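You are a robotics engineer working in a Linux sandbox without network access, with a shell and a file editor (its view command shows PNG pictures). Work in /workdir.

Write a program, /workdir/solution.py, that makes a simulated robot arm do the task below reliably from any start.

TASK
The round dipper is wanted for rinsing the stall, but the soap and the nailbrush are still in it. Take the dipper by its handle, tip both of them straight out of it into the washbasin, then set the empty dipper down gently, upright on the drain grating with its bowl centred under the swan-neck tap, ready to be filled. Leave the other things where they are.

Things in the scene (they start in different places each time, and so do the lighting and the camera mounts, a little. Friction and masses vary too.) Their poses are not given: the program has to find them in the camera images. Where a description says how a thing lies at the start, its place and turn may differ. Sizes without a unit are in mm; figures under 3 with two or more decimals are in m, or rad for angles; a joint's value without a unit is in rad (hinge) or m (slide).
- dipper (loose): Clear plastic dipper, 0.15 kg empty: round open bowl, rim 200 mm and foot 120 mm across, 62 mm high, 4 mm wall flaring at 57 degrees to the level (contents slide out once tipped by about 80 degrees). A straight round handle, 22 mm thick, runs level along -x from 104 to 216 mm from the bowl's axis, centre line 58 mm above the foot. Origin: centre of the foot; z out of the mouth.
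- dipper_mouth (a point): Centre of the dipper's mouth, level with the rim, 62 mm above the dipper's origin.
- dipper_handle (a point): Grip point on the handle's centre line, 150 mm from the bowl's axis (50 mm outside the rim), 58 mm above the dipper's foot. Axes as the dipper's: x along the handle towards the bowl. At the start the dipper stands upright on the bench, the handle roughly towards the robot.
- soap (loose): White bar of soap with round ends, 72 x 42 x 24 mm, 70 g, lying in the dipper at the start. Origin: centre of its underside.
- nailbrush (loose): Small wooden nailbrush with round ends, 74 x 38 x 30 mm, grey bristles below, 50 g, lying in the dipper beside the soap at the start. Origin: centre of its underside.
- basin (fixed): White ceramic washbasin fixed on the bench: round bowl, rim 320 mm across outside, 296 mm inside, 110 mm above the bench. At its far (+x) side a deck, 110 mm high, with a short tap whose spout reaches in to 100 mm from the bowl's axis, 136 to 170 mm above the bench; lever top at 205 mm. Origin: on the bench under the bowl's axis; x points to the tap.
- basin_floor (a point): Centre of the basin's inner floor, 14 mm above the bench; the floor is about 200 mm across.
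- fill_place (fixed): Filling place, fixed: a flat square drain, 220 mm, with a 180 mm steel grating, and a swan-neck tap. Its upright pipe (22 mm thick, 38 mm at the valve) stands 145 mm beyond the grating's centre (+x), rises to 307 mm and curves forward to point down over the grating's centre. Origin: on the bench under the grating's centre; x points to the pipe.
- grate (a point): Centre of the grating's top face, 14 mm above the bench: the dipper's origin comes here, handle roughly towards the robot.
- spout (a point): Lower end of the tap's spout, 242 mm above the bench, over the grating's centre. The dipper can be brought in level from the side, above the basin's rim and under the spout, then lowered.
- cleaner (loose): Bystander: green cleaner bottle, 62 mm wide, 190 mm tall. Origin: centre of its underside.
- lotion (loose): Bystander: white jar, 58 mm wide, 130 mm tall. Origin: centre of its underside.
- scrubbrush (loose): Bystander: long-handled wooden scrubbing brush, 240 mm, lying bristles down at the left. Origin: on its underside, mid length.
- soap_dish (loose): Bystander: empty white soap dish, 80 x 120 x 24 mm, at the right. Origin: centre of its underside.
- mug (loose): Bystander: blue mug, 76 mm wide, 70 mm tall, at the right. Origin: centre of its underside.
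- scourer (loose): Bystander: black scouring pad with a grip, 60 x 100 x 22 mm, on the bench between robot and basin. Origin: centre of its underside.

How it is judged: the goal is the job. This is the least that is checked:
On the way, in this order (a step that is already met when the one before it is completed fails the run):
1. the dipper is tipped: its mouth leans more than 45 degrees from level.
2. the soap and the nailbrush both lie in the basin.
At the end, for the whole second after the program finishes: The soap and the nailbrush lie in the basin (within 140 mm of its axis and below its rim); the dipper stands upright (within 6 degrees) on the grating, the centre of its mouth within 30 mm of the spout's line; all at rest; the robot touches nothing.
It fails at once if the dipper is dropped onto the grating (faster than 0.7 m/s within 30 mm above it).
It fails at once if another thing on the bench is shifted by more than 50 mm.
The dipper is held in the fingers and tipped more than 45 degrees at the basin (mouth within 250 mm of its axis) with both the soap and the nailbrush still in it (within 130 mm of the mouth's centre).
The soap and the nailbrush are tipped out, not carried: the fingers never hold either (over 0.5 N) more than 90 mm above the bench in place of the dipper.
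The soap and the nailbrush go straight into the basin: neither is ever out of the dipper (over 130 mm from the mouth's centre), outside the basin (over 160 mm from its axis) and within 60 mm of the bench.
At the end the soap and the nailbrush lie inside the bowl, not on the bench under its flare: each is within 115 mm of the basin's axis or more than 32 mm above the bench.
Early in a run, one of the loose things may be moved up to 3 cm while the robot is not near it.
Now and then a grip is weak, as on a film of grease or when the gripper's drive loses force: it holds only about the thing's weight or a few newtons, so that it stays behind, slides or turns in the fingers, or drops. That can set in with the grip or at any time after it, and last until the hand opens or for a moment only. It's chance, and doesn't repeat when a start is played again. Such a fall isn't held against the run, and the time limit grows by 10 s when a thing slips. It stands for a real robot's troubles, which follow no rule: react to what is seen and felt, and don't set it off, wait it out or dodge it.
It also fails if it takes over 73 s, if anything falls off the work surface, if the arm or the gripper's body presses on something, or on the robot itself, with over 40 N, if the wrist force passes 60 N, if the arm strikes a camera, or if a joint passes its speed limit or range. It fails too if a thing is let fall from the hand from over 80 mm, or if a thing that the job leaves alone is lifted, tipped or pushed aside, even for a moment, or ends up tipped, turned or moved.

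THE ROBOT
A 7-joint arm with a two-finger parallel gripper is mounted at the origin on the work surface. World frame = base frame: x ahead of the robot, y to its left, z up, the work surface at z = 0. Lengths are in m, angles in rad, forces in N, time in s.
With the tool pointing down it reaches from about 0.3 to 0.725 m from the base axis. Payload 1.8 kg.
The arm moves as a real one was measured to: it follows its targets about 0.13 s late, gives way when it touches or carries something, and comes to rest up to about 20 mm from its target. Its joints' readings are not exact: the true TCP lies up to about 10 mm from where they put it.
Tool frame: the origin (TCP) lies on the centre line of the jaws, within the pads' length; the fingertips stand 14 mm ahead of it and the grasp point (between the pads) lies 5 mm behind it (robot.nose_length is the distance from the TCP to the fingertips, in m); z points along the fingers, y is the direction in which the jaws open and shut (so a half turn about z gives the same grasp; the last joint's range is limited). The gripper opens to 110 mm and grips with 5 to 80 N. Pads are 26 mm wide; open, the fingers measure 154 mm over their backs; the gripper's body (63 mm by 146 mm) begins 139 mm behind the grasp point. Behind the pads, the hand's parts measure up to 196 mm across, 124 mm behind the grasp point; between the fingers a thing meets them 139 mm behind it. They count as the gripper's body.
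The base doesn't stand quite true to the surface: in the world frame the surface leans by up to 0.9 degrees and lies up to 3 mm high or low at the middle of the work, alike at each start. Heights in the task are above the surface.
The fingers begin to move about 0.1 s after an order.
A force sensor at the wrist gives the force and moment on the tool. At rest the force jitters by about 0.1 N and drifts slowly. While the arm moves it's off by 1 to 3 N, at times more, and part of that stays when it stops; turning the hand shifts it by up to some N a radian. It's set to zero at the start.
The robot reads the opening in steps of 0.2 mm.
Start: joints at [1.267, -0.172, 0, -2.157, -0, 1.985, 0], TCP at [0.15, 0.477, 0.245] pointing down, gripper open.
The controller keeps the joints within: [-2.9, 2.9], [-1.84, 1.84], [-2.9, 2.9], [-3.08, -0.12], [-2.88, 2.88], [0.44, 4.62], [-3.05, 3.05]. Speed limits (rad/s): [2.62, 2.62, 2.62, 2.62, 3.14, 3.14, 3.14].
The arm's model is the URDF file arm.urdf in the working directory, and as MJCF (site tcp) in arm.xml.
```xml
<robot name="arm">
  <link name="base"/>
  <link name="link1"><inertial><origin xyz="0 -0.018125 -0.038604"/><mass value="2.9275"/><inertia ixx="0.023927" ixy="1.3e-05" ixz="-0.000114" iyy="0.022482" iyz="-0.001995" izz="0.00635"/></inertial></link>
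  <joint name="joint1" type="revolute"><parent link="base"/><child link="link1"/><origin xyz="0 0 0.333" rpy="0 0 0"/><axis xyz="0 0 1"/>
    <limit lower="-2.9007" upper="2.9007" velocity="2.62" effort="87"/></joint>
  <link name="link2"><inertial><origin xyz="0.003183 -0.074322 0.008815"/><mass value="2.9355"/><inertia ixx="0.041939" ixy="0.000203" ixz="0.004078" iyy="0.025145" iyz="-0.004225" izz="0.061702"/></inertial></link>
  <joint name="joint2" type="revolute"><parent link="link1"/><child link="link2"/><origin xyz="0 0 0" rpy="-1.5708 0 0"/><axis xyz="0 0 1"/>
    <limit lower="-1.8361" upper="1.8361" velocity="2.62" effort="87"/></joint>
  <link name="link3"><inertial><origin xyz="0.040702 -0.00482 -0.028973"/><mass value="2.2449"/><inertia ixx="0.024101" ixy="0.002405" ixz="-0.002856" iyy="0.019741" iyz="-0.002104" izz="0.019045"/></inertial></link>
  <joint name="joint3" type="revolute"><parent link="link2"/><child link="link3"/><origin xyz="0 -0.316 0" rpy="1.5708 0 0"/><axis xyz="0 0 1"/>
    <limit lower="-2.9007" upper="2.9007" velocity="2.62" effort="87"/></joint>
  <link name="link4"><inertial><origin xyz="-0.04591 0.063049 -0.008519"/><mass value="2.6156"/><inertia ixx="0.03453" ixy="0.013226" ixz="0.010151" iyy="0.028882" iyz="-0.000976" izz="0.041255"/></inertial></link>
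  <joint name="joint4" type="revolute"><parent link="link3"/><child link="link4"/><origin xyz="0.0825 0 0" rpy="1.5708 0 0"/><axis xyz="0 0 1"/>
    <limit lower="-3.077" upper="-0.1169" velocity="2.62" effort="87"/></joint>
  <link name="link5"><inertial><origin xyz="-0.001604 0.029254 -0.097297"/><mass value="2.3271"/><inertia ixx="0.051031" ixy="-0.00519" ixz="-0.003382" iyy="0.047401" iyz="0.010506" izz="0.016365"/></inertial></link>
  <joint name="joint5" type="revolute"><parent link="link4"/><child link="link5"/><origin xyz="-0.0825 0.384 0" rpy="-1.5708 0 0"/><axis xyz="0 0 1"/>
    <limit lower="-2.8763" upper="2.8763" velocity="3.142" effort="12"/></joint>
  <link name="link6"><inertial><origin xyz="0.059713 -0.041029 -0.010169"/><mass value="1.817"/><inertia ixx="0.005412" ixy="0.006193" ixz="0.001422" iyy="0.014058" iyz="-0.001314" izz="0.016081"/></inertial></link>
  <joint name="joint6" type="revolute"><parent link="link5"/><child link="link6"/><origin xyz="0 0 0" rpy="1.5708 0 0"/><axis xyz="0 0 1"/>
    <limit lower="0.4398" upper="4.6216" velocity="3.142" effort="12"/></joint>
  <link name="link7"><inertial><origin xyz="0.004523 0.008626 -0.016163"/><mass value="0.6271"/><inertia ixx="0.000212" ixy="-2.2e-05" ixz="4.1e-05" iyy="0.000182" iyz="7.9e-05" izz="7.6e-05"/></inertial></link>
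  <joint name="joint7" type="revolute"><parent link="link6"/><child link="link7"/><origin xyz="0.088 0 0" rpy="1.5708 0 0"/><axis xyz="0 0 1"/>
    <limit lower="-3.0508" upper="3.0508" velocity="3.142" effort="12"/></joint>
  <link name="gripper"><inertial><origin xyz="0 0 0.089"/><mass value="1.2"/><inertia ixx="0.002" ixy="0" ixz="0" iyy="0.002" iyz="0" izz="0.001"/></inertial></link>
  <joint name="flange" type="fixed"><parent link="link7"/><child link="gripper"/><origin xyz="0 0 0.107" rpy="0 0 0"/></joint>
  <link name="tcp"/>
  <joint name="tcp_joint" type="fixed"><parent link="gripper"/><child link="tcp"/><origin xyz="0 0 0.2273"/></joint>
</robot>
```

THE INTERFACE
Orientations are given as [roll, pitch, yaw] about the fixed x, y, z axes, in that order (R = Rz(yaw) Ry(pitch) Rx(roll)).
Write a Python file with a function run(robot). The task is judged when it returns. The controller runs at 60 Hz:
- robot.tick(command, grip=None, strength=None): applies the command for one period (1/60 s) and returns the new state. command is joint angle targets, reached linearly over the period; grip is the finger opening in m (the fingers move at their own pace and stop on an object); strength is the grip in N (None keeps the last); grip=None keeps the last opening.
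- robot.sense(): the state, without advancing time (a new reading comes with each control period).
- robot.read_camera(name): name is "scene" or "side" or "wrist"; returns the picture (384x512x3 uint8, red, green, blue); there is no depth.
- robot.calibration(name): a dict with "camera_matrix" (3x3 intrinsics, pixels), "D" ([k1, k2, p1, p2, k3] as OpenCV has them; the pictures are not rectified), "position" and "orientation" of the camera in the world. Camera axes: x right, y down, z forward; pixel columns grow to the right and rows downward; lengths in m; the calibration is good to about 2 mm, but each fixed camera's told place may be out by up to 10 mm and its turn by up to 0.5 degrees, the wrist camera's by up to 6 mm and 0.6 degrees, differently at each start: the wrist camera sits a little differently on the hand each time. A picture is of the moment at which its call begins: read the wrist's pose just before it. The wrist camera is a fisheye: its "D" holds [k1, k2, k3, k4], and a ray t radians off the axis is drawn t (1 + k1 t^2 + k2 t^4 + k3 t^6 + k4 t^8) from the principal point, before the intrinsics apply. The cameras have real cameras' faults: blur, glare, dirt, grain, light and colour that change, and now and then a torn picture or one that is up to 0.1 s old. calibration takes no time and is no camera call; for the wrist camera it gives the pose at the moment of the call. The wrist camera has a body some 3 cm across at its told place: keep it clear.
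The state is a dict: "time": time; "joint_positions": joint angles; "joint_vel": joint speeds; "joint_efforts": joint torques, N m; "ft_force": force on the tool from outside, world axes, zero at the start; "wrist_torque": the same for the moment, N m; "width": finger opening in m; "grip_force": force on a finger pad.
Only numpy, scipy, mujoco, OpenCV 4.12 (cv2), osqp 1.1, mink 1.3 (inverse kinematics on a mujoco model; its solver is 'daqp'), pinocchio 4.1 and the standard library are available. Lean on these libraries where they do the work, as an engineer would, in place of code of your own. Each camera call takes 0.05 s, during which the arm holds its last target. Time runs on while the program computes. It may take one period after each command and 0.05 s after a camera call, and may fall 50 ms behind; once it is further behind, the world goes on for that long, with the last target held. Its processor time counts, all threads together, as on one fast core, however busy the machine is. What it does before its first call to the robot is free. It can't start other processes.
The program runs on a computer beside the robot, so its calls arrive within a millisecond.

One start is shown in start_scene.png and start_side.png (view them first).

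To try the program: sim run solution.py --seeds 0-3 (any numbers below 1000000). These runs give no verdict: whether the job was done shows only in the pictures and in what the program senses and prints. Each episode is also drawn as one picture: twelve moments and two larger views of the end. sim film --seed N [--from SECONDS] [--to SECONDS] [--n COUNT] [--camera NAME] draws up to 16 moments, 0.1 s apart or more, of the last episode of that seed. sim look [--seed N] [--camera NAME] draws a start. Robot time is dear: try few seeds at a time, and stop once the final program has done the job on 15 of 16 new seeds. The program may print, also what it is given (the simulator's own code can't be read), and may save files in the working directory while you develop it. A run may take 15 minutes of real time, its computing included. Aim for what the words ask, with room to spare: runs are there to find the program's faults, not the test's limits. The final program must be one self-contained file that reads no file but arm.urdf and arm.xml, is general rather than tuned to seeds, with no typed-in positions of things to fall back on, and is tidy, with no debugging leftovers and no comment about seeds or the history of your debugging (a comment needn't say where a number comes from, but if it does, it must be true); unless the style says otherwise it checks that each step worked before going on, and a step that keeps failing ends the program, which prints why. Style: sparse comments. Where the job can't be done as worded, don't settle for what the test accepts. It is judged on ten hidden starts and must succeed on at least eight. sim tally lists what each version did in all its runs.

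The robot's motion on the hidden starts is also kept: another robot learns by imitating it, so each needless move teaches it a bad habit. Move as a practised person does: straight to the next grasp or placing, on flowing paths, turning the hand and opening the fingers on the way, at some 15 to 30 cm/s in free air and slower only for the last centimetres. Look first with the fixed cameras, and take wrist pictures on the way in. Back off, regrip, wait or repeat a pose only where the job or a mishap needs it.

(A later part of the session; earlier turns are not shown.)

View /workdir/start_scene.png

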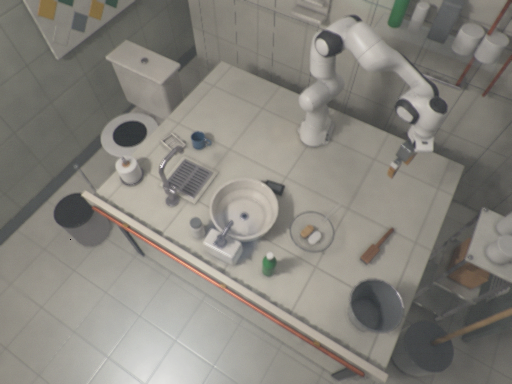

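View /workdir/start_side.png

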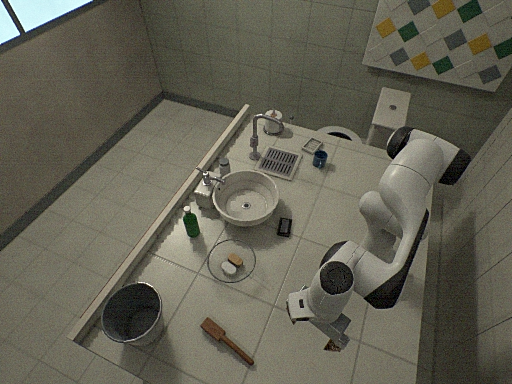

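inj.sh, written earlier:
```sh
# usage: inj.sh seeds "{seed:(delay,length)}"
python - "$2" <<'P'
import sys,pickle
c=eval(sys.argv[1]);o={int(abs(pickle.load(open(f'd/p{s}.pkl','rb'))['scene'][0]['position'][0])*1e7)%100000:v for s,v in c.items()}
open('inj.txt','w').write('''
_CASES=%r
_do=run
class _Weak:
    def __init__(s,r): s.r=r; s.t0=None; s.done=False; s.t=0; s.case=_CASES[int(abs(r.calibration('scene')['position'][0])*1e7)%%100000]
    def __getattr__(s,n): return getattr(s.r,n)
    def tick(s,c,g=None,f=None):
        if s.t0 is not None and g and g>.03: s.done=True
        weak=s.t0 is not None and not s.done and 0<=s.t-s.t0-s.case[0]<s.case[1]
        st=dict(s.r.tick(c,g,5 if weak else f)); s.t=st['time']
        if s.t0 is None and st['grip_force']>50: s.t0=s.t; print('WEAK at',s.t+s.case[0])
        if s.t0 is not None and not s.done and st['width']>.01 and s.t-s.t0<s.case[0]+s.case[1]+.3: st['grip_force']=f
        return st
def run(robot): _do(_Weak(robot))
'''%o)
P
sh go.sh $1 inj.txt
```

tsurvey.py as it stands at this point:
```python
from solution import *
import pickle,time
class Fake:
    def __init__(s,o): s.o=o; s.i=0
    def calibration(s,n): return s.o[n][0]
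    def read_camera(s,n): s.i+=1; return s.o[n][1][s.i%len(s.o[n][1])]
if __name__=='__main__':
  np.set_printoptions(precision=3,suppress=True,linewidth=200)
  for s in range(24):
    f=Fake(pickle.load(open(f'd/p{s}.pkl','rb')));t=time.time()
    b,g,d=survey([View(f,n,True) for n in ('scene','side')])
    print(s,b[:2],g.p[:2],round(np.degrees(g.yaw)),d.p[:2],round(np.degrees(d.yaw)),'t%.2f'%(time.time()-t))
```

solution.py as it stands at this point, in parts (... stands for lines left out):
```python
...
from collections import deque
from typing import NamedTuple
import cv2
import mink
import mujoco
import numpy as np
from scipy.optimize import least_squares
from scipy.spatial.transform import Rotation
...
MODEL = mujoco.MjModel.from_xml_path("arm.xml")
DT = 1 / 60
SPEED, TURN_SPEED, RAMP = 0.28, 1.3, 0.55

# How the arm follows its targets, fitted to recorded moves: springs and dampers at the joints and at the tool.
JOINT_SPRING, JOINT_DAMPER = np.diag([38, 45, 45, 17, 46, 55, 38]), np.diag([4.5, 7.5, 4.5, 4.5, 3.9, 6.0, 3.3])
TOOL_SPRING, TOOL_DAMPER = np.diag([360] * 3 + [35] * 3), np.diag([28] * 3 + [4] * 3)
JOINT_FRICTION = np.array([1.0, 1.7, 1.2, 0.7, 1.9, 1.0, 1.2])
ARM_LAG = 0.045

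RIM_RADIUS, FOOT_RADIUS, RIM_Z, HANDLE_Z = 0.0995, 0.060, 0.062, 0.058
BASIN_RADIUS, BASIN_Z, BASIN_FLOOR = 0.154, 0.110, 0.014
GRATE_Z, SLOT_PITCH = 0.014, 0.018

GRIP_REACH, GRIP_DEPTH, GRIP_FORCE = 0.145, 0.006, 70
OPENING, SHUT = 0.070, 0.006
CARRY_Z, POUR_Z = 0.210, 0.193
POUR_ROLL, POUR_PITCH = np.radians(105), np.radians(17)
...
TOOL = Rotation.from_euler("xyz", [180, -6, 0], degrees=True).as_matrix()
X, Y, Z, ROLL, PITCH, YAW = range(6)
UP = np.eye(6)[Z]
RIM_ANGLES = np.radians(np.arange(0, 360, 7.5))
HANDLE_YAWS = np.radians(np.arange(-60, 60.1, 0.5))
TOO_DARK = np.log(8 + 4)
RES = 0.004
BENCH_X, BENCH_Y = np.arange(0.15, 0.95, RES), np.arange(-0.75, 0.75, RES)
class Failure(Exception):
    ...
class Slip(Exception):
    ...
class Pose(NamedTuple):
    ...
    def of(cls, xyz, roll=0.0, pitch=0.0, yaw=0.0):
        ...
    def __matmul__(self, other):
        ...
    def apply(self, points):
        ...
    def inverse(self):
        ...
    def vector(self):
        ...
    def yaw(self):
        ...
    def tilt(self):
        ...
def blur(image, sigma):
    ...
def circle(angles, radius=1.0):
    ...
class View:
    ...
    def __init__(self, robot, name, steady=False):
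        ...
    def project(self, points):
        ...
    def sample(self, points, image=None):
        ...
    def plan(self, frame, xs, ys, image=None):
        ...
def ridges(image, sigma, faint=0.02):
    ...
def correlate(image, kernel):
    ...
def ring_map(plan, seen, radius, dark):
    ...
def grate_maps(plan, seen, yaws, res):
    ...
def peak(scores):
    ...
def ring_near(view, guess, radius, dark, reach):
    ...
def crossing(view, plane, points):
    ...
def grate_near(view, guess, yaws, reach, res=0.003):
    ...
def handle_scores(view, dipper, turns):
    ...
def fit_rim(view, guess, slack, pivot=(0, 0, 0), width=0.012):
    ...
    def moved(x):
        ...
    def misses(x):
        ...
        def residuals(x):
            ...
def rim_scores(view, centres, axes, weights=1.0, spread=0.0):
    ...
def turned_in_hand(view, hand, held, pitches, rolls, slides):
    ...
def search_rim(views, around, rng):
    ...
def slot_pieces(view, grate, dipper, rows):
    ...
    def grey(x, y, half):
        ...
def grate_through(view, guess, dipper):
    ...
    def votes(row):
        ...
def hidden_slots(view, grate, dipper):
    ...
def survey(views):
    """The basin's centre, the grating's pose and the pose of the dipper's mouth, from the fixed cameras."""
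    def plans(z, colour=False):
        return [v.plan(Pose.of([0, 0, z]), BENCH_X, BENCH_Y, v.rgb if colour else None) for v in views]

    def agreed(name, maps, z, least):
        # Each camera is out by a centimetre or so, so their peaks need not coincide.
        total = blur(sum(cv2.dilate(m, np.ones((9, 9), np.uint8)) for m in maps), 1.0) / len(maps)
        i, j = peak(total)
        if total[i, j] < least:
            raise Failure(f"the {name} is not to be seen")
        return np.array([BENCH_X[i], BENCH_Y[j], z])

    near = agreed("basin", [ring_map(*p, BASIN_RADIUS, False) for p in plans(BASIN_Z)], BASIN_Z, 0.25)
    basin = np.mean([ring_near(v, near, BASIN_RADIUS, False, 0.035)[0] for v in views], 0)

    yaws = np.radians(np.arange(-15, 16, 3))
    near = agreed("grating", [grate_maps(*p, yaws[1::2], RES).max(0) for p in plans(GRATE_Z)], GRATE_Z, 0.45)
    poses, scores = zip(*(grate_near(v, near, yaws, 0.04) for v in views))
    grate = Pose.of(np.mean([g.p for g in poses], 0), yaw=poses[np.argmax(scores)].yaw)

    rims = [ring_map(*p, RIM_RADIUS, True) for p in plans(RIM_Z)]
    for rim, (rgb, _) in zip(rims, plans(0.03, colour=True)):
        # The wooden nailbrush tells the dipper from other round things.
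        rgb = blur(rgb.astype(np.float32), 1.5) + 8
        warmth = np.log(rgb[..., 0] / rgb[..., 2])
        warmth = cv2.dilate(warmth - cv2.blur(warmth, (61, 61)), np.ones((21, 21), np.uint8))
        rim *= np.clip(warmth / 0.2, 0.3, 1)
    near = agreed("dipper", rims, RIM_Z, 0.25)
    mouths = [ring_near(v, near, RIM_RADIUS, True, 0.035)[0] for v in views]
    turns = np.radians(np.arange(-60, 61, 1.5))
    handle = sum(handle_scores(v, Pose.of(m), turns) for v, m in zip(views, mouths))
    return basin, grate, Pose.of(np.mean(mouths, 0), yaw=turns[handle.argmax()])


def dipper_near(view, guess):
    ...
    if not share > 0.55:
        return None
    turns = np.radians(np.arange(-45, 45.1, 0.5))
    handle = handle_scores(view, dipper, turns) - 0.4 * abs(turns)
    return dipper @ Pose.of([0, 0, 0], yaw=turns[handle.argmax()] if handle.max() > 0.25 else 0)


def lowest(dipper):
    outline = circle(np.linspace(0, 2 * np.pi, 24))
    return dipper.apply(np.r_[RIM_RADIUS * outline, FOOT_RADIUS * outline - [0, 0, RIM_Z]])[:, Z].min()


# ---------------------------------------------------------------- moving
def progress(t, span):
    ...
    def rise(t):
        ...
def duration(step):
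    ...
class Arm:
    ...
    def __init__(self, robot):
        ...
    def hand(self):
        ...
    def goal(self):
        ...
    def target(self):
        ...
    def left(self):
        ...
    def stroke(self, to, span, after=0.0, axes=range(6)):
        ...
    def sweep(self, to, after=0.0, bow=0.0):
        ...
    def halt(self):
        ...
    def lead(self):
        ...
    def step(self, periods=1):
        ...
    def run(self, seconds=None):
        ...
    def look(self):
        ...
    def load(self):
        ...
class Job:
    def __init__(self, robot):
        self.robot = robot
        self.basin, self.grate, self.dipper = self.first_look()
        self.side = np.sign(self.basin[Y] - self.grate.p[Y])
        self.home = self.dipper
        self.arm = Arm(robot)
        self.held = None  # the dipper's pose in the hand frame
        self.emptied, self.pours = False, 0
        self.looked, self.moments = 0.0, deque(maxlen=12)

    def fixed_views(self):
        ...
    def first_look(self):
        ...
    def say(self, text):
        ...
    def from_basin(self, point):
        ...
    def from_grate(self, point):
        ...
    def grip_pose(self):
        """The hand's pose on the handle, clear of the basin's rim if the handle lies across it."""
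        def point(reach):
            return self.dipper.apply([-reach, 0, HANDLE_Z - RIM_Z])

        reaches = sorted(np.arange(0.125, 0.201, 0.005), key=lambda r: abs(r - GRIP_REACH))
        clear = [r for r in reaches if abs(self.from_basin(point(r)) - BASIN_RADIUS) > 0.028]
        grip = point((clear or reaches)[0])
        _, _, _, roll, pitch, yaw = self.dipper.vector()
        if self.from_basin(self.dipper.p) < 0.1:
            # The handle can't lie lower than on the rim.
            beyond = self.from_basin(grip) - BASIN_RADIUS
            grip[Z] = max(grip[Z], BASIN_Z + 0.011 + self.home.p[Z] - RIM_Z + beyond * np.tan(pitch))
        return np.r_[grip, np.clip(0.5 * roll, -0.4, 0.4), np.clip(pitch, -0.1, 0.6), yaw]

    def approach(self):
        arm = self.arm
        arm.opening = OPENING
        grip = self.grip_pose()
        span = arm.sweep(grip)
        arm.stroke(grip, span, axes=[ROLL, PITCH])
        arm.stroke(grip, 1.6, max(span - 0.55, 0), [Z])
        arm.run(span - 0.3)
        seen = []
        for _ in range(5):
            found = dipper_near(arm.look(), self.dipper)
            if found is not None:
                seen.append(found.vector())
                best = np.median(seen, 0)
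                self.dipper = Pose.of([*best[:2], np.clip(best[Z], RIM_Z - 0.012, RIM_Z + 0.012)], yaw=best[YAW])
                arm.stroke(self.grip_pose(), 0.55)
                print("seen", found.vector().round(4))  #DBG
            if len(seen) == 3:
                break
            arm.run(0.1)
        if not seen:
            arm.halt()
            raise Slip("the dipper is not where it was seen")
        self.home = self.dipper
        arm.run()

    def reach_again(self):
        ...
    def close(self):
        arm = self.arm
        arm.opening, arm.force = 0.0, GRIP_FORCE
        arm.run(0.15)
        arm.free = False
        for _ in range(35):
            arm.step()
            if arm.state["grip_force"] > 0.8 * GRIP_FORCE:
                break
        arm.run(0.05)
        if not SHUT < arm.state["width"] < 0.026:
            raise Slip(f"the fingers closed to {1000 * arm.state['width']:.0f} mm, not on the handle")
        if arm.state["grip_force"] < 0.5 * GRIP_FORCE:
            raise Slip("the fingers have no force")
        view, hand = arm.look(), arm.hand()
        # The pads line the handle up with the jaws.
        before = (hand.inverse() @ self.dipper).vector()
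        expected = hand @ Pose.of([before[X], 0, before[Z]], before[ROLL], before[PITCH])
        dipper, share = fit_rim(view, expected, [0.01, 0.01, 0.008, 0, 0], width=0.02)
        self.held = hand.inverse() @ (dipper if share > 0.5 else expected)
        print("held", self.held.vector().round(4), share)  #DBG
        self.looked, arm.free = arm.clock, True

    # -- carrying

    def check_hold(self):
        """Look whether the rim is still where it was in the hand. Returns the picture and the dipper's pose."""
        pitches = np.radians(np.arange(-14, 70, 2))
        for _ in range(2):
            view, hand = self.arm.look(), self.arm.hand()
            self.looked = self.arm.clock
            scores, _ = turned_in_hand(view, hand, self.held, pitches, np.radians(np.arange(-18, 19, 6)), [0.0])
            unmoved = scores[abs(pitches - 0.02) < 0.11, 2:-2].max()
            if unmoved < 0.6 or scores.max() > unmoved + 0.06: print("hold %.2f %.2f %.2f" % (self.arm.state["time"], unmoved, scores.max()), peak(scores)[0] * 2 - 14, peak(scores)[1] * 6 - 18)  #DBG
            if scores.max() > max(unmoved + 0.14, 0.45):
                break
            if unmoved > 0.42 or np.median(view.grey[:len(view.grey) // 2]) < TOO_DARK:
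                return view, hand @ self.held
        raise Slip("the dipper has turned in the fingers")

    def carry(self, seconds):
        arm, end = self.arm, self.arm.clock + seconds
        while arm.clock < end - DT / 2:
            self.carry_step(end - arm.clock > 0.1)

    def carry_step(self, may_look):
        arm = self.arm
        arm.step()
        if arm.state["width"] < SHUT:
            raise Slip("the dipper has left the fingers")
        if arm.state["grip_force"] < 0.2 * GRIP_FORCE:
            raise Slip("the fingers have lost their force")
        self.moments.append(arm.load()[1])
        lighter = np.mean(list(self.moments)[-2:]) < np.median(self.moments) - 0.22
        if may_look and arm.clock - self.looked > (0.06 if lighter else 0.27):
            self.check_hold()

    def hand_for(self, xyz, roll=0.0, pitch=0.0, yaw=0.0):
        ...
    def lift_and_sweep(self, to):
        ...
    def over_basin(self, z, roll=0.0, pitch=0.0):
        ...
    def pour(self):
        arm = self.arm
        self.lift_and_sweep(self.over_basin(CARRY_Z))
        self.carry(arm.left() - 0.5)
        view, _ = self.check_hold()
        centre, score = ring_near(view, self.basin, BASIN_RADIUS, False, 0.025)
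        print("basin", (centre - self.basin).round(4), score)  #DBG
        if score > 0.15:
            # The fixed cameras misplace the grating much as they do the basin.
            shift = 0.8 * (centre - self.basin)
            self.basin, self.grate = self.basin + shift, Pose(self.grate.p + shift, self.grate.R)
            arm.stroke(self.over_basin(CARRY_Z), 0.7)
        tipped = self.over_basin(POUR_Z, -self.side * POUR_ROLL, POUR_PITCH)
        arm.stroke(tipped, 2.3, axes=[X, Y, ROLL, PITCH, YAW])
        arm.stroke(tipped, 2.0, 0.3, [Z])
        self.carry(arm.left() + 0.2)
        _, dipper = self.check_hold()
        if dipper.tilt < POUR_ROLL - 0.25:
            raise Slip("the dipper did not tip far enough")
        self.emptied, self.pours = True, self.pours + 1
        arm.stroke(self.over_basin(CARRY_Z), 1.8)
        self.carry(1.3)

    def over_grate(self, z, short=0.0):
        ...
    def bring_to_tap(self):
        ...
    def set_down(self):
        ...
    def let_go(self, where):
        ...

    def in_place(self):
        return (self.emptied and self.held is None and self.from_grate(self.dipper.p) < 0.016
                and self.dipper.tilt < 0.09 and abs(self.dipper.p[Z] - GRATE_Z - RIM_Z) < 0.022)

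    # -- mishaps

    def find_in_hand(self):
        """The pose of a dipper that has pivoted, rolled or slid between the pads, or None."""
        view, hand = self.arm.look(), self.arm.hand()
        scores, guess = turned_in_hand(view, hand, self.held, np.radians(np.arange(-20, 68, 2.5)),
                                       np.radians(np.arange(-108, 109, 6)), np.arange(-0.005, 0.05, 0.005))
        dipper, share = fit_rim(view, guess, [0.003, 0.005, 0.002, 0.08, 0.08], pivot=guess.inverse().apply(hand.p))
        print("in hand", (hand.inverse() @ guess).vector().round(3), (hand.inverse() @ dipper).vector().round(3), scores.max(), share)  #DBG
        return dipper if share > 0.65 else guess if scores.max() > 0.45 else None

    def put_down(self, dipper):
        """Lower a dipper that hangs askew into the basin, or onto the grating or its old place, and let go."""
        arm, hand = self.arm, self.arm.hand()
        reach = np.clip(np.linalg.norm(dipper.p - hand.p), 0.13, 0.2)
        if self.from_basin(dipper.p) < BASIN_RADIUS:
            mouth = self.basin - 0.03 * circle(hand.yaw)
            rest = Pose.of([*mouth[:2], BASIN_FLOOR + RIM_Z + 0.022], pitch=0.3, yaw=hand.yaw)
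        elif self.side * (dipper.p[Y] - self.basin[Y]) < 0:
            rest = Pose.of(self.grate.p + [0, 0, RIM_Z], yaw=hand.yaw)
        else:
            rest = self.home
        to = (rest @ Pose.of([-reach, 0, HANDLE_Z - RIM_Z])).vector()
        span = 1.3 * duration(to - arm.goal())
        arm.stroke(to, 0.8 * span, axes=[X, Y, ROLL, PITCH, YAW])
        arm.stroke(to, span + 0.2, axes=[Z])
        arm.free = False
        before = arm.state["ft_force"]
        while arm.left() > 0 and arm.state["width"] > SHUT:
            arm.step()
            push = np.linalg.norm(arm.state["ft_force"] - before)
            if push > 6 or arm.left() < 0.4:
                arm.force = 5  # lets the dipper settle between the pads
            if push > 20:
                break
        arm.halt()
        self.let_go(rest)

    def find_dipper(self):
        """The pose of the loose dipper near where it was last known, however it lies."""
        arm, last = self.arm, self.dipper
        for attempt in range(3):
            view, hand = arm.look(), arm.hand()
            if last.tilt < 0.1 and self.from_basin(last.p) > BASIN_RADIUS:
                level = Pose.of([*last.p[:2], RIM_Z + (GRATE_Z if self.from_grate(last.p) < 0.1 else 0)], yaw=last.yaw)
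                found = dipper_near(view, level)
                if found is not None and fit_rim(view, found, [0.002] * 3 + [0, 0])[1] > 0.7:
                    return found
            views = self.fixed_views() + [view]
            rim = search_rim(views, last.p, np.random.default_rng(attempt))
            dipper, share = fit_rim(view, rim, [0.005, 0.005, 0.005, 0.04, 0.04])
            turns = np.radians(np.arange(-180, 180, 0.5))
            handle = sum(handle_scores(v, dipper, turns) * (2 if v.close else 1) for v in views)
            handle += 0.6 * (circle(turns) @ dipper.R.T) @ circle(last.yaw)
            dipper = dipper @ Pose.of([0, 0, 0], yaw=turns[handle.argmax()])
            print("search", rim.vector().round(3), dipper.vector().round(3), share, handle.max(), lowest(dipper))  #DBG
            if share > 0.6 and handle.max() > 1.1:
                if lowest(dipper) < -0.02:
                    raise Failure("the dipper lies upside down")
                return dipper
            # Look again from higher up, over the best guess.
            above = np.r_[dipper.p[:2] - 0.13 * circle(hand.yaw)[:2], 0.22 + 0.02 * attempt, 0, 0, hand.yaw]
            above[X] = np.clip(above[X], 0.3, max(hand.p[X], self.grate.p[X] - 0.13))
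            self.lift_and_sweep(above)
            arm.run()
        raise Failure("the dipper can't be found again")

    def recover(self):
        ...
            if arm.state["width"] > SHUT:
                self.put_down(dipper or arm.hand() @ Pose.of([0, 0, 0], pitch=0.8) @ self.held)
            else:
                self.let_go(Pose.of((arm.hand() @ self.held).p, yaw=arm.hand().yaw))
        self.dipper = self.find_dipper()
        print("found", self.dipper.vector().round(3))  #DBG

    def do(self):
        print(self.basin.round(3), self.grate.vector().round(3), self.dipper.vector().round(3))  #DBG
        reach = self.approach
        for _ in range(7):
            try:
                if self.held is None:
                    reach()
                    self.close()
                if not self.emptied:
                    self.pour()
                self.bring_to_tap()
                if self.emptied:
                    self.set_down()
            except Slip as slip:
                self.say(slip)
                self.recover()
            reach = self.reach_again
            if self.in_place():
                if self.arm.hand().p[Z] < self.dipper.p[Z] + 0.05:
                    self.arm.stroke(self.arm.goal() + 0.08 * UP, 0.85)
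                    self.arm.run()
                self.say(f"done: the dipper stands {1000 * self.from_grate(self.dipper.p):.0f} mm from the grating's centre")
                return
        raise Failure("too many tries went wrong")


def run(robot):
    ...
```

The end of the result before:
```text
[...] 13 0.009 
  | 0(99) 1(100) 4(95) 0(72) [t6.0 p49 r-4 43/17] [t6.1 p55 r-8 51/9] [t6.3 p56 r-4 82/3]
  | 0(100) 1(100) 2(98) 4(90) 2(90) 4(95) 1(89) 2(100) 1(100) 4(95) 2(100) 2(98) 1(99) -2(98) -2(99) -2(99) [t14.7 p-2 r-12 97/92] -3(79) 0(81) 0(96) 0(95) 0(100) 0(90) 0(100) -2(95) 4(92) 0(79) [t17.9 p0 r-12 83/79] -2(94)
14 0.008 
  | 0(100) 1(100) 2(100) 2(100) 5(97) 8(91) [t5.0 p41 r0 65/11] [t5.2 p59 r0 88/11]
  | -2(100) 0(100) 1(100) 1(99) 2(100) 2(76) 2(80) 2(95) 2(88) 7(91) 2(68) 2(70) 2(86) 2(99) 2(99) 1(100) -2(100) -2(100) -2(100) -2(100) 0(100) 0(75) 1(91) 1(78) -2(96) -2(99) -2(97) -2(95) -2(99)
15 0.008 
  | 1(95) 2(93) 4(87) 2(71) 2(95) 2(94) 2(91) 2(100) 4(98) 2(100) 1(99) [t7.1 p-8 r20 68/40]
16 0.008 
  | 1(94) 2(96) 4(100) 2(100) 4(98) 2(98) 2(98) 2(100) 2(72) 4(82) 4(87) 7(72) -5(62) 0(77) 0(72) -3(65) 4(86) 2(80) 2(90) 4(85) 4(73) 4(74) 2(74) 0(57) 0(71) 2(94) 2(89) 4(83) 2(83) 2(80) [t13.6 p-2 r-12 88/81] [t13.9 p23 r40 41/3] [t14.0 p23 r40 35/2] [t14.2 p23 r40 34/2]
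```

```bash
cd /workdir; python - <<'E'
s=open('solution.py').read()
def rep(a,b,new):
    global s
    i=s.index(a);j=s.index(b,i) if b else len(s);s=s[:i]+new+s[j:]
rep("    turns = np.radians(np.arange(-60, 61, 1.5))","def lowest",'''    handle = sum(handle_scores(v, Pose.of(m), HANDLE_YAWS) for v, m in zip(views, mouths))
    return basin, grate, Pose.of(np.mean(mouths, 0), yaw=HANDLE_YAWS[handle.argmax()]), handle


def mouth_near(view, guess, least):
    """The mouth of an upright dipper in a wrist picture, with the world's axes, or None."""
    centre, _ = ring_near(view, guess, RIM_RADIUS, True, 0.055)
    mouth, share = fit_rim(view, Pose.of(centre), [0.01, 0.01, 0.008, 0, 0])
    return mouth if share > least else None


''')
s=s.replace('''"""The basin's centre, the grating's pose and the pose of the dipper's mouth, from the fixed cameras."""''','''"""The basin's centre, the poses of the grating and the dipper's mouth, and the handle's score at each yaw."""''')
s=s.replace("self.basin, self.grate, self.dipper = self.first_look()","self.basin, self.grate, self.dipper, self.handle = self.first_look()")
rep("        seen = []\n        for _ in range(5):","            if len(seen) == 3",'''        seen, handle = [], 0.3 * self.handle
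        for _ in range(5):
            view = arm.look()
            mouth = mouth_near(view, self.dipper.p, 0.55)
            if mouth is not None:
                seen.append(mouth.p)
                handle += handle_scores(view, mouth, HANDLE_YAWS)
                x, y, z = np.median(seen, 0)
                self.dipper = Pose.of([x, y, np.clip(z, RIM_Z - 0.012, RIM_Z + 0.012)], yaw=HANDLE_YAWS[handle.argmax()])
                arm.stroke(self.grip_pose(), 0.55)
                print("seen", mouth.p.round(4), self.dipper.yaw.round(3), handle.max().round(2))  #DBG
''')
rep("        if self.from_basin(self.dipper.p) < 0.1:\n            # The handle can't","        return np.r_[grip","")
s=s.replace("        grip = point((clear or reaches)[0])\n","").replace("return np.r_[grip, np.clip(0.5","return np.r_[point((clear or reaches)[0]), np.clip(0.5")
rep("        dipper, share = fit_rim(view, expected","        self.held = hand.inverse() @ (d",'''        slack = [0.01, 0.01, 0.008, 0, 0] if self.dipper.tilt < 0.02 else [0.01, 0.002, 0.003, 0.08, 0.05]
        dipper, share = fit_rim(view, expected, slack, pivot=expected.inverse().apply(hand.p), width=0.02)
''')
s=s.replace("        self.looked, arm.free = arm.clock, True\n","        self.looked, arm.free = arm.clock, True\n        self.sags.clear()\n")
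s=s.replace("self.looked, self.moments = 0.0, deque(maxlen=12)","self.looked, self.moments, self.sags = 0.0, deque(maxlen=12), deque(maxlen=3)")
rep("    def check_hold","    def carry(",'''    def check_hold(self):
        """Look whether the rim is still where it was in the hand. Returns the picture and the dipper's pose."""
        pitches, rolls = np.radians(np.arange(-14, 70, 1.5)), np.radians(np.arange(-40, 41, 4))
        for _ in range(2):
            view, hand = self.arm.look(), self.arm.hand()
            self.looked = self.arm.clock
            scores, _ = turned_in_hand(view, hand, self.held, pitches, rolls, [0.0])
            by_pitch = scores[:, abs(rolls) < 0.16].max((1, 2)) * (abs(pitches - 0.03) < 0.17)
            unmoved = by_pitch.max()
            if unmoved < 0.45 or scores.max() > unmoved + 0.12: print("hold %.2f %.2f %.2f" % (self.arm.state["time"], unmoved, scores.max()), peak(scores)[0] * 1.5 - 14, peak(scores)[1] * 4 - 40)  #DBG
            if scores.max() > max(unmoved + 0.24, 0.45):
                break
            if unmoved > 0.3 or np.median(view.grey[:len(view.grey) // 2]) < TOO_DARK:
                self.sags.append(pitches[by_pitch.argmax()] if unmoved > 0.6 else 0.0)
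                if len(self.sags) == 3 and (min(self.sags) > 0.11 or max(self.sags) < -0.07):
                    self.allow_for(np.median(self.sags))
                dipper = hand @ self.held
                if dipper.tilt > POUR_ROLL - 0.15:
                    self.emptied = True
                return view, dipper
        raise Slip("the dipper has turned in the fingers")

    def allow_for(self, sag):
        self.say(f"allowing for a sag of {np.degrees(sag):.0f} degrees in the fingers")
        self.held = Pose.of([0, 0, 0], pitch=sag) @ self.held
        self.sags.clear()

''')
rep("        _, dipper = self.check_hold()\n        if dipper.tilt","        arm.stroke(self.over_basin(CARRY_Z), 1.8)",'''        if not self.emptied:
            raise Slip("the dipper did not tip far enough")
        self.pours += 1
''')
rep("    def find_in_hand","    def put_down",'''    def still_held(self):
        try:
            self.check_hold()
        except Slip:
            return False
        return True

    def find_in_hand(self):
        """The pose of a dipper that has pivoted, rolled or slid between the pads, and how sure that is."""
        view, hand = self.arm.look(), self.arm.hand()
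        scores, dipper = turned_in_hand(view, hand, self.held, np.radians(np.arange(-20, 68, 2)),
                                        np.radians(np.arange(-72, 73, 6)), np.arange(-0.004, 0.04, 0.004))
        print("in hand", (hand.inverse() @ dipper).vector().round(3), scores.max())  #DBG
        if scores.max() < 0.45:
            dipper = hand @ Pose.of([0, 0, 0], pitch=0.8) @ self.held  # most likely it hangs down
        return dipper, scores.max()

''')
rep("    def find_dipper","    def do(self",'''    def handle_on_rim(self, view, dipper):
        """Refit a dipper in the basin with its handle resting on the rim, which fixes its distance."""
        points = [np.array([-reach, 0, HANDLE_Z - RIM_Z]) for reach in np.arange(0.1, 0.216, 0.004)]
        touch = min(points, key=lambda p: abs(self.from_basin(dipper.apply(p)) - BASIN_RADIUS))
        gap = dipper.apply(touch)[Z] - (BASIN_Z + HANDLE_RADIUS + self.home.p[Z] - RIM_Z)
        print("gap", gap)  #DBG
        if gap > 0.025:
            return dipper
        resting = Pose(dipper.p - gap * UP[:3], dipper.R)
        return fit_rim(view, resting, [0.008, 0.005, 0, 0.05, 0.1], pivot=touch, width=0.016)[0]

    def find_dipper(self):
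        """The pose of the loose dipper near where it was last known, however it lies."""
        arm, last = self.arm, self.dipper
        for attempt in range(3):
            view, hand = arm.look(), arm.hand()
            if self.from_basin(last.p) > BASIN_RADIUS:
                floor = GRATE_Z if self.from_grate(last.p) < 0.1 else 0
                mouth = mouth_near(view, np.r_[last.p[:2], floor + RIM_Z], 0.7)
                if mouth is not None:
                    handle = handle_scores(view, mouth, HANDLE_YAWS) - 0.6 * abs(HANDLE_YAWS - last.yaw)
                    if handle.max() > 0.2:
                        return Pose.of(mouth.p, yaw=HANDLE_YAWS[handle.argmax()])
            views = self.fixed_views() + [view]
            rim = search_rim(views, last.p, np.random.default_rng(attempt))
            dipper, share = fit_rim(view, rim, [0.005, 0.005, 0.005, 0.03, 0.03])
            turns = np.radians(np.arange(-180, 180, 0.5))
            handle = sum(handle_scores(v, dipper, turns) * (2 if v.close else 1) for v in views)
            handle += 0.6 * (circle(turns) @ dipper.R.T) @ circle(last.yaw)
            dipper = dipper @ Pose.of([0, 0, 0], yaw=turns[handle.argmax()])
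            print("search", rim.vector().round(3), dipper.vector().round(3), share, handle.max(), lowest(dipper))  #DBG
            if share > 0.6 and handle.max() > 1.1:
                if lowest(dipper) < -0.025:
                    raise Failure("the dipper lies upside down")
                return self.handle_on_rim(view, dipper) if self.from_basin(dipper.p) < 0.1 else dipper
            # Look again from higher up, over the best guess.
            above = np.r_[dipper.p[:2] - 0.13 * circle(hand.yaw)[:2], 0.22 + 0.02 * attempt, 0, 0, hand.yaw]
            above[X] = np.clip(above[X], 0.3, max(hand.p[X], self.grate.p[X] - 0.13))
            self.lift_and_sweep(above)
            arm.run()
        raise Failure("the dipper can't be found again")

    def recover(self):
        arm = self.arm
        arm.halt()
        if self.held is None:
            self.let_go(self.dipper)
        elif arm.state["width"] < SHUT:
            self.let_go(Pose.of((arm.hand() @ self.held).p, yaw=arm.hand().yaw))
        else:
            arm.run(0.15)
            firm = arm.state["grip_force"] > 0.8 * GRIP_FORCE
            if firm and self.still_held():
                return
            dipper, sure = self.find_in_hand()
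            _, _, _, roll, sag, _ = (arm.hand().inverse() @ dipper).vector() - self.held.vector()
            slid = abs(np.linalg.norm(dipper.p - arm.hand().p) - np.linalg.norm(self.held.p))
            slight = abs(roll) < 0.15 and slid < 0.006 and abs(self.held.vector()[PITCH] + sag) < 0.38
            if firm and sure > 0.65 and slight and lowest(dipper) > GRATE_Z + 0.025:
                self.allow_for(sag)
                return
            self.put_down(dipper)
        self.dipper = self.find_dipper()
        print("found", self.dipper.vector().round(3))  #DBG

''')
s=s.replace("RIM_RADIUS, FOOT_RADIUS, RIM_Z, HANDLE_Z = 0.0995, 0.060, 0.062, 0.058","RIM_RADIUS, FOOT_RADIUS, HANDLE_RADIUS = 0.0995, 0.060, 0.011\nRIM_Z, HANDLE_Z = 0.062, 0.058")
s=s.replace("for _ in range(7):\n            try","for _ in range(8):\n            try")
open('solution.py','w').write(s)
E
sed -i 's/b,g,d=survey/b,g,d,_=survey/' tsurvey.py; python tsurvey.py | awk '{printf "%s:%s ",$1,$(NF-1)}'; echo
sh inj.sh 16-21 "{16:(4.9,99),17:(0,99),18:(1.5,.15),19:(8.3,99),20:(7.0,99),21:(2.6,99)}"
```

```text
0:-20 1:-3 2:-20 3:12 4:-14 5:6 6:12 7:1 8:-26 9:-5 10:2 11:-18 12:-26 13:1 14:0 15:7 16:9 17:-16 18:14 19:-31 20:-11 21:26 22:-21 23:5 
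seed 16: ran (39.01 s, 2.96 s of it while the program computed)
  peaks (forces smoothed over 0.04 s; joint_speed as a share of its limit): {'wrist_N': 7.75, 'joint_speed': 0.49}
  printed:
    [0.651 0.065 0.11 ] [0.589 0.429 0.014 0.    0.    0.052] [ 0.536 -0.37   0.062  0.     0.     0.157]
    seen [ 0.5285 -0.3795  0.0729] 0.14 0.99
    seen [ 0.5289 -0.3791  0.072 ] 0.14 1.88
    seen [ 0.5284 -0.3791  0.0711] 0.148 2.69
    WEAK at 10.4833
    held [ 0.1436  0.001   0.0033 -0.0016 -0.0023 -0.    ] 0.9393939393939394
    basin [-0.007  0.001  0.   ] 0.27569416
    hold 10.12 0.67 0.91 -0.5 -12
    hold 10.47 0.72 0.99 -0.5 -12
     10.5 s  the dipper has turned in the fingers
    hold 10.68 0.08 0.31 -11.0 -40
    hold 10.75 0.05 0.14 26.5 40
    in hand [ 0.162  0.001  0.026 -0.944 -0.142  0.   ] 0.6048189221166271
    search [ 0.597  0.107  0.111 -0.581 -0.298  0.   ] [ 0.597  0.106  0.112 -0.614 -0.161  0.154] 0.6666666666666666 1.6539081481852282 0.02627179172150755
    gap -0.039873929979153816
    found [ 0.605  0.111  0.161 -0.521 -0.228  0.197]
     17.4 s  the fingers closed to 0 mm, not on the handle
    search [ 0.612  0.09   0.096 -0.296  0.105  0.   ] [ 0.61   0.092  0.098 -0.28   0.169  0.275] 0.868421052631579 1.976103070544673 0.020561408379183035
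    gap -0.015403065223991846
    found [ 0.607  0.091  0.1   -0.262  0.277  0.244]
     21.2 s  the fingers closed to 0 mm, not on the handle
    search [ 0.639  0.077  0.109 -0.242  0.031 -0.   ] [ 0.637  0.076  0.105 -0.212  0.12   0.42 ] 0.8421052631578947 1.3889663214139198 0.03014149065673509
    gap -0.011962435917284839
    found [ 0.636  0.073  0.095 -0.215  0.258  0.389]
    held [ 1.857e-01 -1.000e-04  5.000e-04 -2.103e-01  1.710e-02 -2.800e-03] 0.8333333333333334
    hold 26.35 0.42 0.42 2.5 8
    grate [-0.0041  0.0036  0.    ] 0
    hold 26.80 0.38 0.39 8.5 12
    grate [-0.004  0.002  0.   ] 0
    hold 26.90 0.32 0.32 1.0 4
    grate [-0.004  0.008  0.   ] 0
    hold 27.25 0.39 0.39 -0.5 4
    hold 27.60 0.42 0.42 -2.0 4
    touch -0.00029482367890276695 2.347093400735465 -0.2559039029411873 0.7350000000000776
    final [0.0066 0.0016 0.0736] 0.36
    search [ 0.591  0.436  0.053  0.08   0.696 -0.   ] [0.59  0.434 0.053 0.337 0.64  0.395] 0.47058823529411764 2.168783399537679 -0.03233275757373412
    search [ 0.582  0.439  0.084 -0.014 -0.262 -0.   ] [ 0.581  0.438  0.083 -0.083 -0.242  0.342] 0.7555555555555555 1.9199366865960816 0.007493710975496282
    held [ 0.1415 -0.      0.0235 -0.0399 -0.1449  0.    ] 0.3548387096774194
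    grate [-0.001 -0.004  0.   ] 0
    grate [-0.0011 -0.0024  0.    ] 0
    grate [-0.0011 -0.0024  0.    ] 0
    touch 0.012867754408874776 2.625528441928828 -0.22576369417034767 1.0000000000000497
    final [-0.0023  0.0063  0.0696] 0.696969696969697
     37.7 s  done: the dipper stands 7 mm from the grating's centre
    saved 39141
seed 17: ran (18.67 s, 0.17 s of it while the program computed)
  peaks (forces smoothed over 0.04 s; joint_speed as a share of its limit): {'wrist_N': 4.65, 'joint_speed': 0.5}
  printed:
    [ 0.627 -0.069  0.11 ] [ 0.542 -0.408  0.014  0.     0.     0.052] [ 0.526  0.214  0.062  0.     0.    -0.271]
    seen [0.5244 0.2175 0.0701] -0.297 1.28
    seen [0.5248 0.2182 0.0694] -0.288 2.01
    seen [0.5247 0.2184 0.0692] -0.288 3.0
    WEAK at 3.5
    held [ 0.1447 -0.0006  0.0028  0.002  -0.0032  0.    ] 1.0
    hold 4.27 0.45 1.00 23.5 0
      4.3 s  the dipper has turned in the fingers
    hold 4.48 0.22 0.92 35.5 0
    in hand [ 0.122 -0.001 -0.079  0.002  0.59   0.   ] 0.9314814342512575
    found [ 0.521  0.219  0.069  0.     0.    -0.305]
    held [ 1.453e-01 -1.000e-04  4.300e-03 -4.900e-03 -3.400e-03  0.000e+00] 1.0
    basin [0.001 0.001 0.   ] 0.25417557
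    grate [ 0.005  -0.0007  0.    ] 0
    grate [ 0.005  -0.0007  0.    ] 0
    grate [ 0.005  -0.0007  0.    ] 0
    touch 0.007805882621501364 4.306618734688687 -0.13833036176495178 0.8683333333332666
    final [ 0.0059 -0.0036  0.0736] 0.8108108108108109
     17.3 s  done: the dipper stands 7 mm from the grating's centre
    saved 33171
seed 18: ran (19.67 s, 0.8 s of it while the program computed)
  peaks (forces smoothed over 0.04 s; joint_speed as a share of its limit): {'wrist_N': 6.41, 'joint_speed': 0.48}
  printed:
    [ 0.575 -0.037  0.11 ] [ 0.566 -0.394  0.014  0.     0.     0.   ] [0.61  0.272 0.062 0.    0.    0.244]
    seen [0.6051 0.261  0.0709] 0.236 1.31
    seen [0.605  0.2618 0.0704] 0.236 2.21
    seen [0.605  0.2615 0.0701] 0.236 3.1
    WEAK at 5.2833000000000006
    held [ 0.1436 -0.0016  0.0021 -0.0011 -0.0033  0.    ] 1.0
    hold 5.58 0.66 1.00 17.5 8
      5.6 s  the dipper has turned in the fingers
    hold 5.80 0.31 0.71 25.0 4
    in hand [ 0.134 -0.002 -0.063  0.104  0.451 -0.   ] 0.9852562070499546
    search [ 0.537 -0.024  0.077  0.101  0.261  0.   ] [ 0.541 -0.029  0.097  0.062  0.32  -0.068] 0.8055555555555556 2.1807949721131807 0.01936813649930219
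    gap 0.0030913234770076903
    found [ 0.542 -0.029  0.101  0.017  0.266 -0.07 ]
    held [1.545e-01 1.000e-04 4.300e-03 5.400e-02 5.200e-03 2.000e-04] 1.0
    basin [-0.003 -0.019  0.   ] 0.24952373
    grate [ 0.005 -0.007  0.   ] 0
    grate [ 0.005 -0.004  0.   ] 0
    grate [ 0.005 -0.004  0.   ] 0
    touch 0.0010798058784258213 4.016862144214821 -0.1857560231219377 0.7183333333332591
    final [ 0.0109 -0.0036  0.0723] 0.6571428571428571
     18.3 s  done: the dipper stands 11 mm from the grating's centre
    saved 11950
seed 19: ran (17.53 s, 0.2 s of it while the program computed)
  peaks (forces smoothed over 0.04 s; joint_speed as a share of its limit): {'wrist_N': 4.47, 'joint_speed': 0.51}
  printed:
    [ 0.575 -0.087  0.11 ] [ 0.519 -0.447  0.014  0.     0.     0.   ] [ 0.624  0.248  0.062  0.     0.    -0.541]
    seen [0.6243 0.2509 0.0648] -0.55 1.15
    seen [0.6249 0.2512 0.0666] -0.55 2.14
    seen [0.6246 0.2513 0.0656] -0.55 3.14
    WEAK at 12.0333
    held [ 0.1438  0.      0.0026  0.001  -0.0024 -0.    ] 0.9696969696969697
    basin [ 0.005 -0.007  0.   ] 0.27769482
    grate [0.002 0.002 0.   ] 0
    grate [0.002 0.002 0.   ] 0
    grate [0.002 0.002 0.   ] 0
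     13.8 s  the grating was not felt
    hold 14.02 0.27 0.70 -14.0 -8
    in hand [ 0.13   0.     0.05   0.001 -0.351 -0.   ] 0.9924315249971054
    found [ 0.537 -0.456  0.084  0.     0.    -0.428]
     16.2 s  done: the dipper stands 13 mm from the grating's centre
    saved 63277
seed 20: ran (15.43 s, 0.18 s of it while the program computed)
  peaks (forces smoothed over 0.04 s; joint_speed as a share of its limit): {'wrist_N': 5.7, 'joint_speed': 0.57}
  printed:
    [ 0.529 -0.123  0.11 ] [ 0.487 -0.487  0.014  0.     0.     0.105] [ 0.56   0.348  0.062  0.     0.    -0.192]
    seen [0.5502 0.3566 0.0679] -0.201 1.45
    seen [0.5505 0.3575 0.067 ] -0.201 2.44
    seen [0.5504 0.3576 0.0658] -0.201 3.34
    WEAK at 10.3667
    held [ 0.1455 -0.001   0.0015  0.0006 -0.0029 -0.    ] 1.0
    hold 5.88 0.42 0.42 10.0 0
    hold 6.05 0.42 0.45 8.5 -12
    basin [0.001 0.001 0.   ] 0.26146322
    hold 7.58 0.40 0.40 -0.5 4
    hold 10.98 0.15 0.53 44.5 4
     11.0 s  the dipper has turned in the fingers
    hold 11.20 0.15 0.60 43.0 4
    in hand [ 0.109 -0.001 -0.103  0.001  0.765  0.   ] 0.5495990537561469
    found [ 0.489 -0.481  0.092  0.     0.    -0.384]
     14.1 s  done: the dipper stands 6 mm from the grating's centre
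    saved 95339
seed 21: ran (20.8 s, 0.73 s of it while the program computed)
  peaks (forces smoothed over 0.04 s; joint_speed as a share of its limit): {'wrist_N': 6.69, 'joint_speed': 0.49}
  printed:
    [ 0.569 -0.017  0.11 ] [ 0.515 -0.351  0.014  0.     0.    -0.052] [0.536 0.34  0.062 0.    0.    0.463]
    seen [0.5457 0.3395 0.0705] 0.454 1.5
    seen [0.5455 0.3395 0.0682] 0.454 2.46
    seen [0.5453 0.3397 0.0682] 0.454 3.35
    WEAK at 6.1167
    held [ 0.1446  0.      0.0036 -0.0016 -0.003  -0.    ] 0.8387096774193549
    basin [ 0.013 -0.007  0.   ] 0.27691698
    hold 6.43 0.17 0.29 -3.5 24
    hold 6.50 0.16 0.42 -6.5 36
      6.5 s  the dipper has turned in the fingers
    hold 6.72 0.18 0.31 -8.0 36
    hold 6.78 0.17 0.38 -9.5 36
    in hand [ 0.141  0.     0.034  0.941 -0.212  0.   ] 0.5158611151512563
    search [ 0.542 -0.022  0.082 -0.007  0.332  0.   ] [ 0.548 -0.021  0.092 -0.093  0.31  -0.146] 0.8 3.072693567779688 0.014394412160292913
    gap 0.00032079380508717725
    found [ 0.549 -0.018  0.099 -0.188  0.253 -0.138]
    held [ 0.1623 -0.0018  0.0056 -0.0809 -0.0113  0.0011] 0.8846153846153846
    basin [0.001 0.001 0.   ] 0.3478854
    hold 14.37 0.71 0.92 -3.5 12
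    grate [ 0.0049 -0.0056  0.    ] 0
    grate [ 0.0049 -0.0176  0.    ] 0
    hold 16.65 0.45 0.48 8.5 12
    grate [ 0.005 -0.004  0.   ] 0
    touch 0.007534041756830923 2.4795983060522504 -0.2200024677806308 0.86833333333335
    final [0.0066 0.0059 0.0712] 0.696969696969697
     19.4 s  done: the dipper stands 9 mm from the grating's centre
    saved 82119
seed 16 drawn, picture: /workdir/pics/film_47_16.png
seed 17 drawn, picture: /workdir/pics/film_47_17.png
seed 18 drawn, picture: /workdir/pics/film_47_18.png
seed 19 drawn, picture: /workdir/pics/film_47_19.png
seed 20 drawn, picture: /workdir/pics/film_47_20.png
seed 21 drawn, picture: /workdir/pics/film_47_21.png
6 run
```

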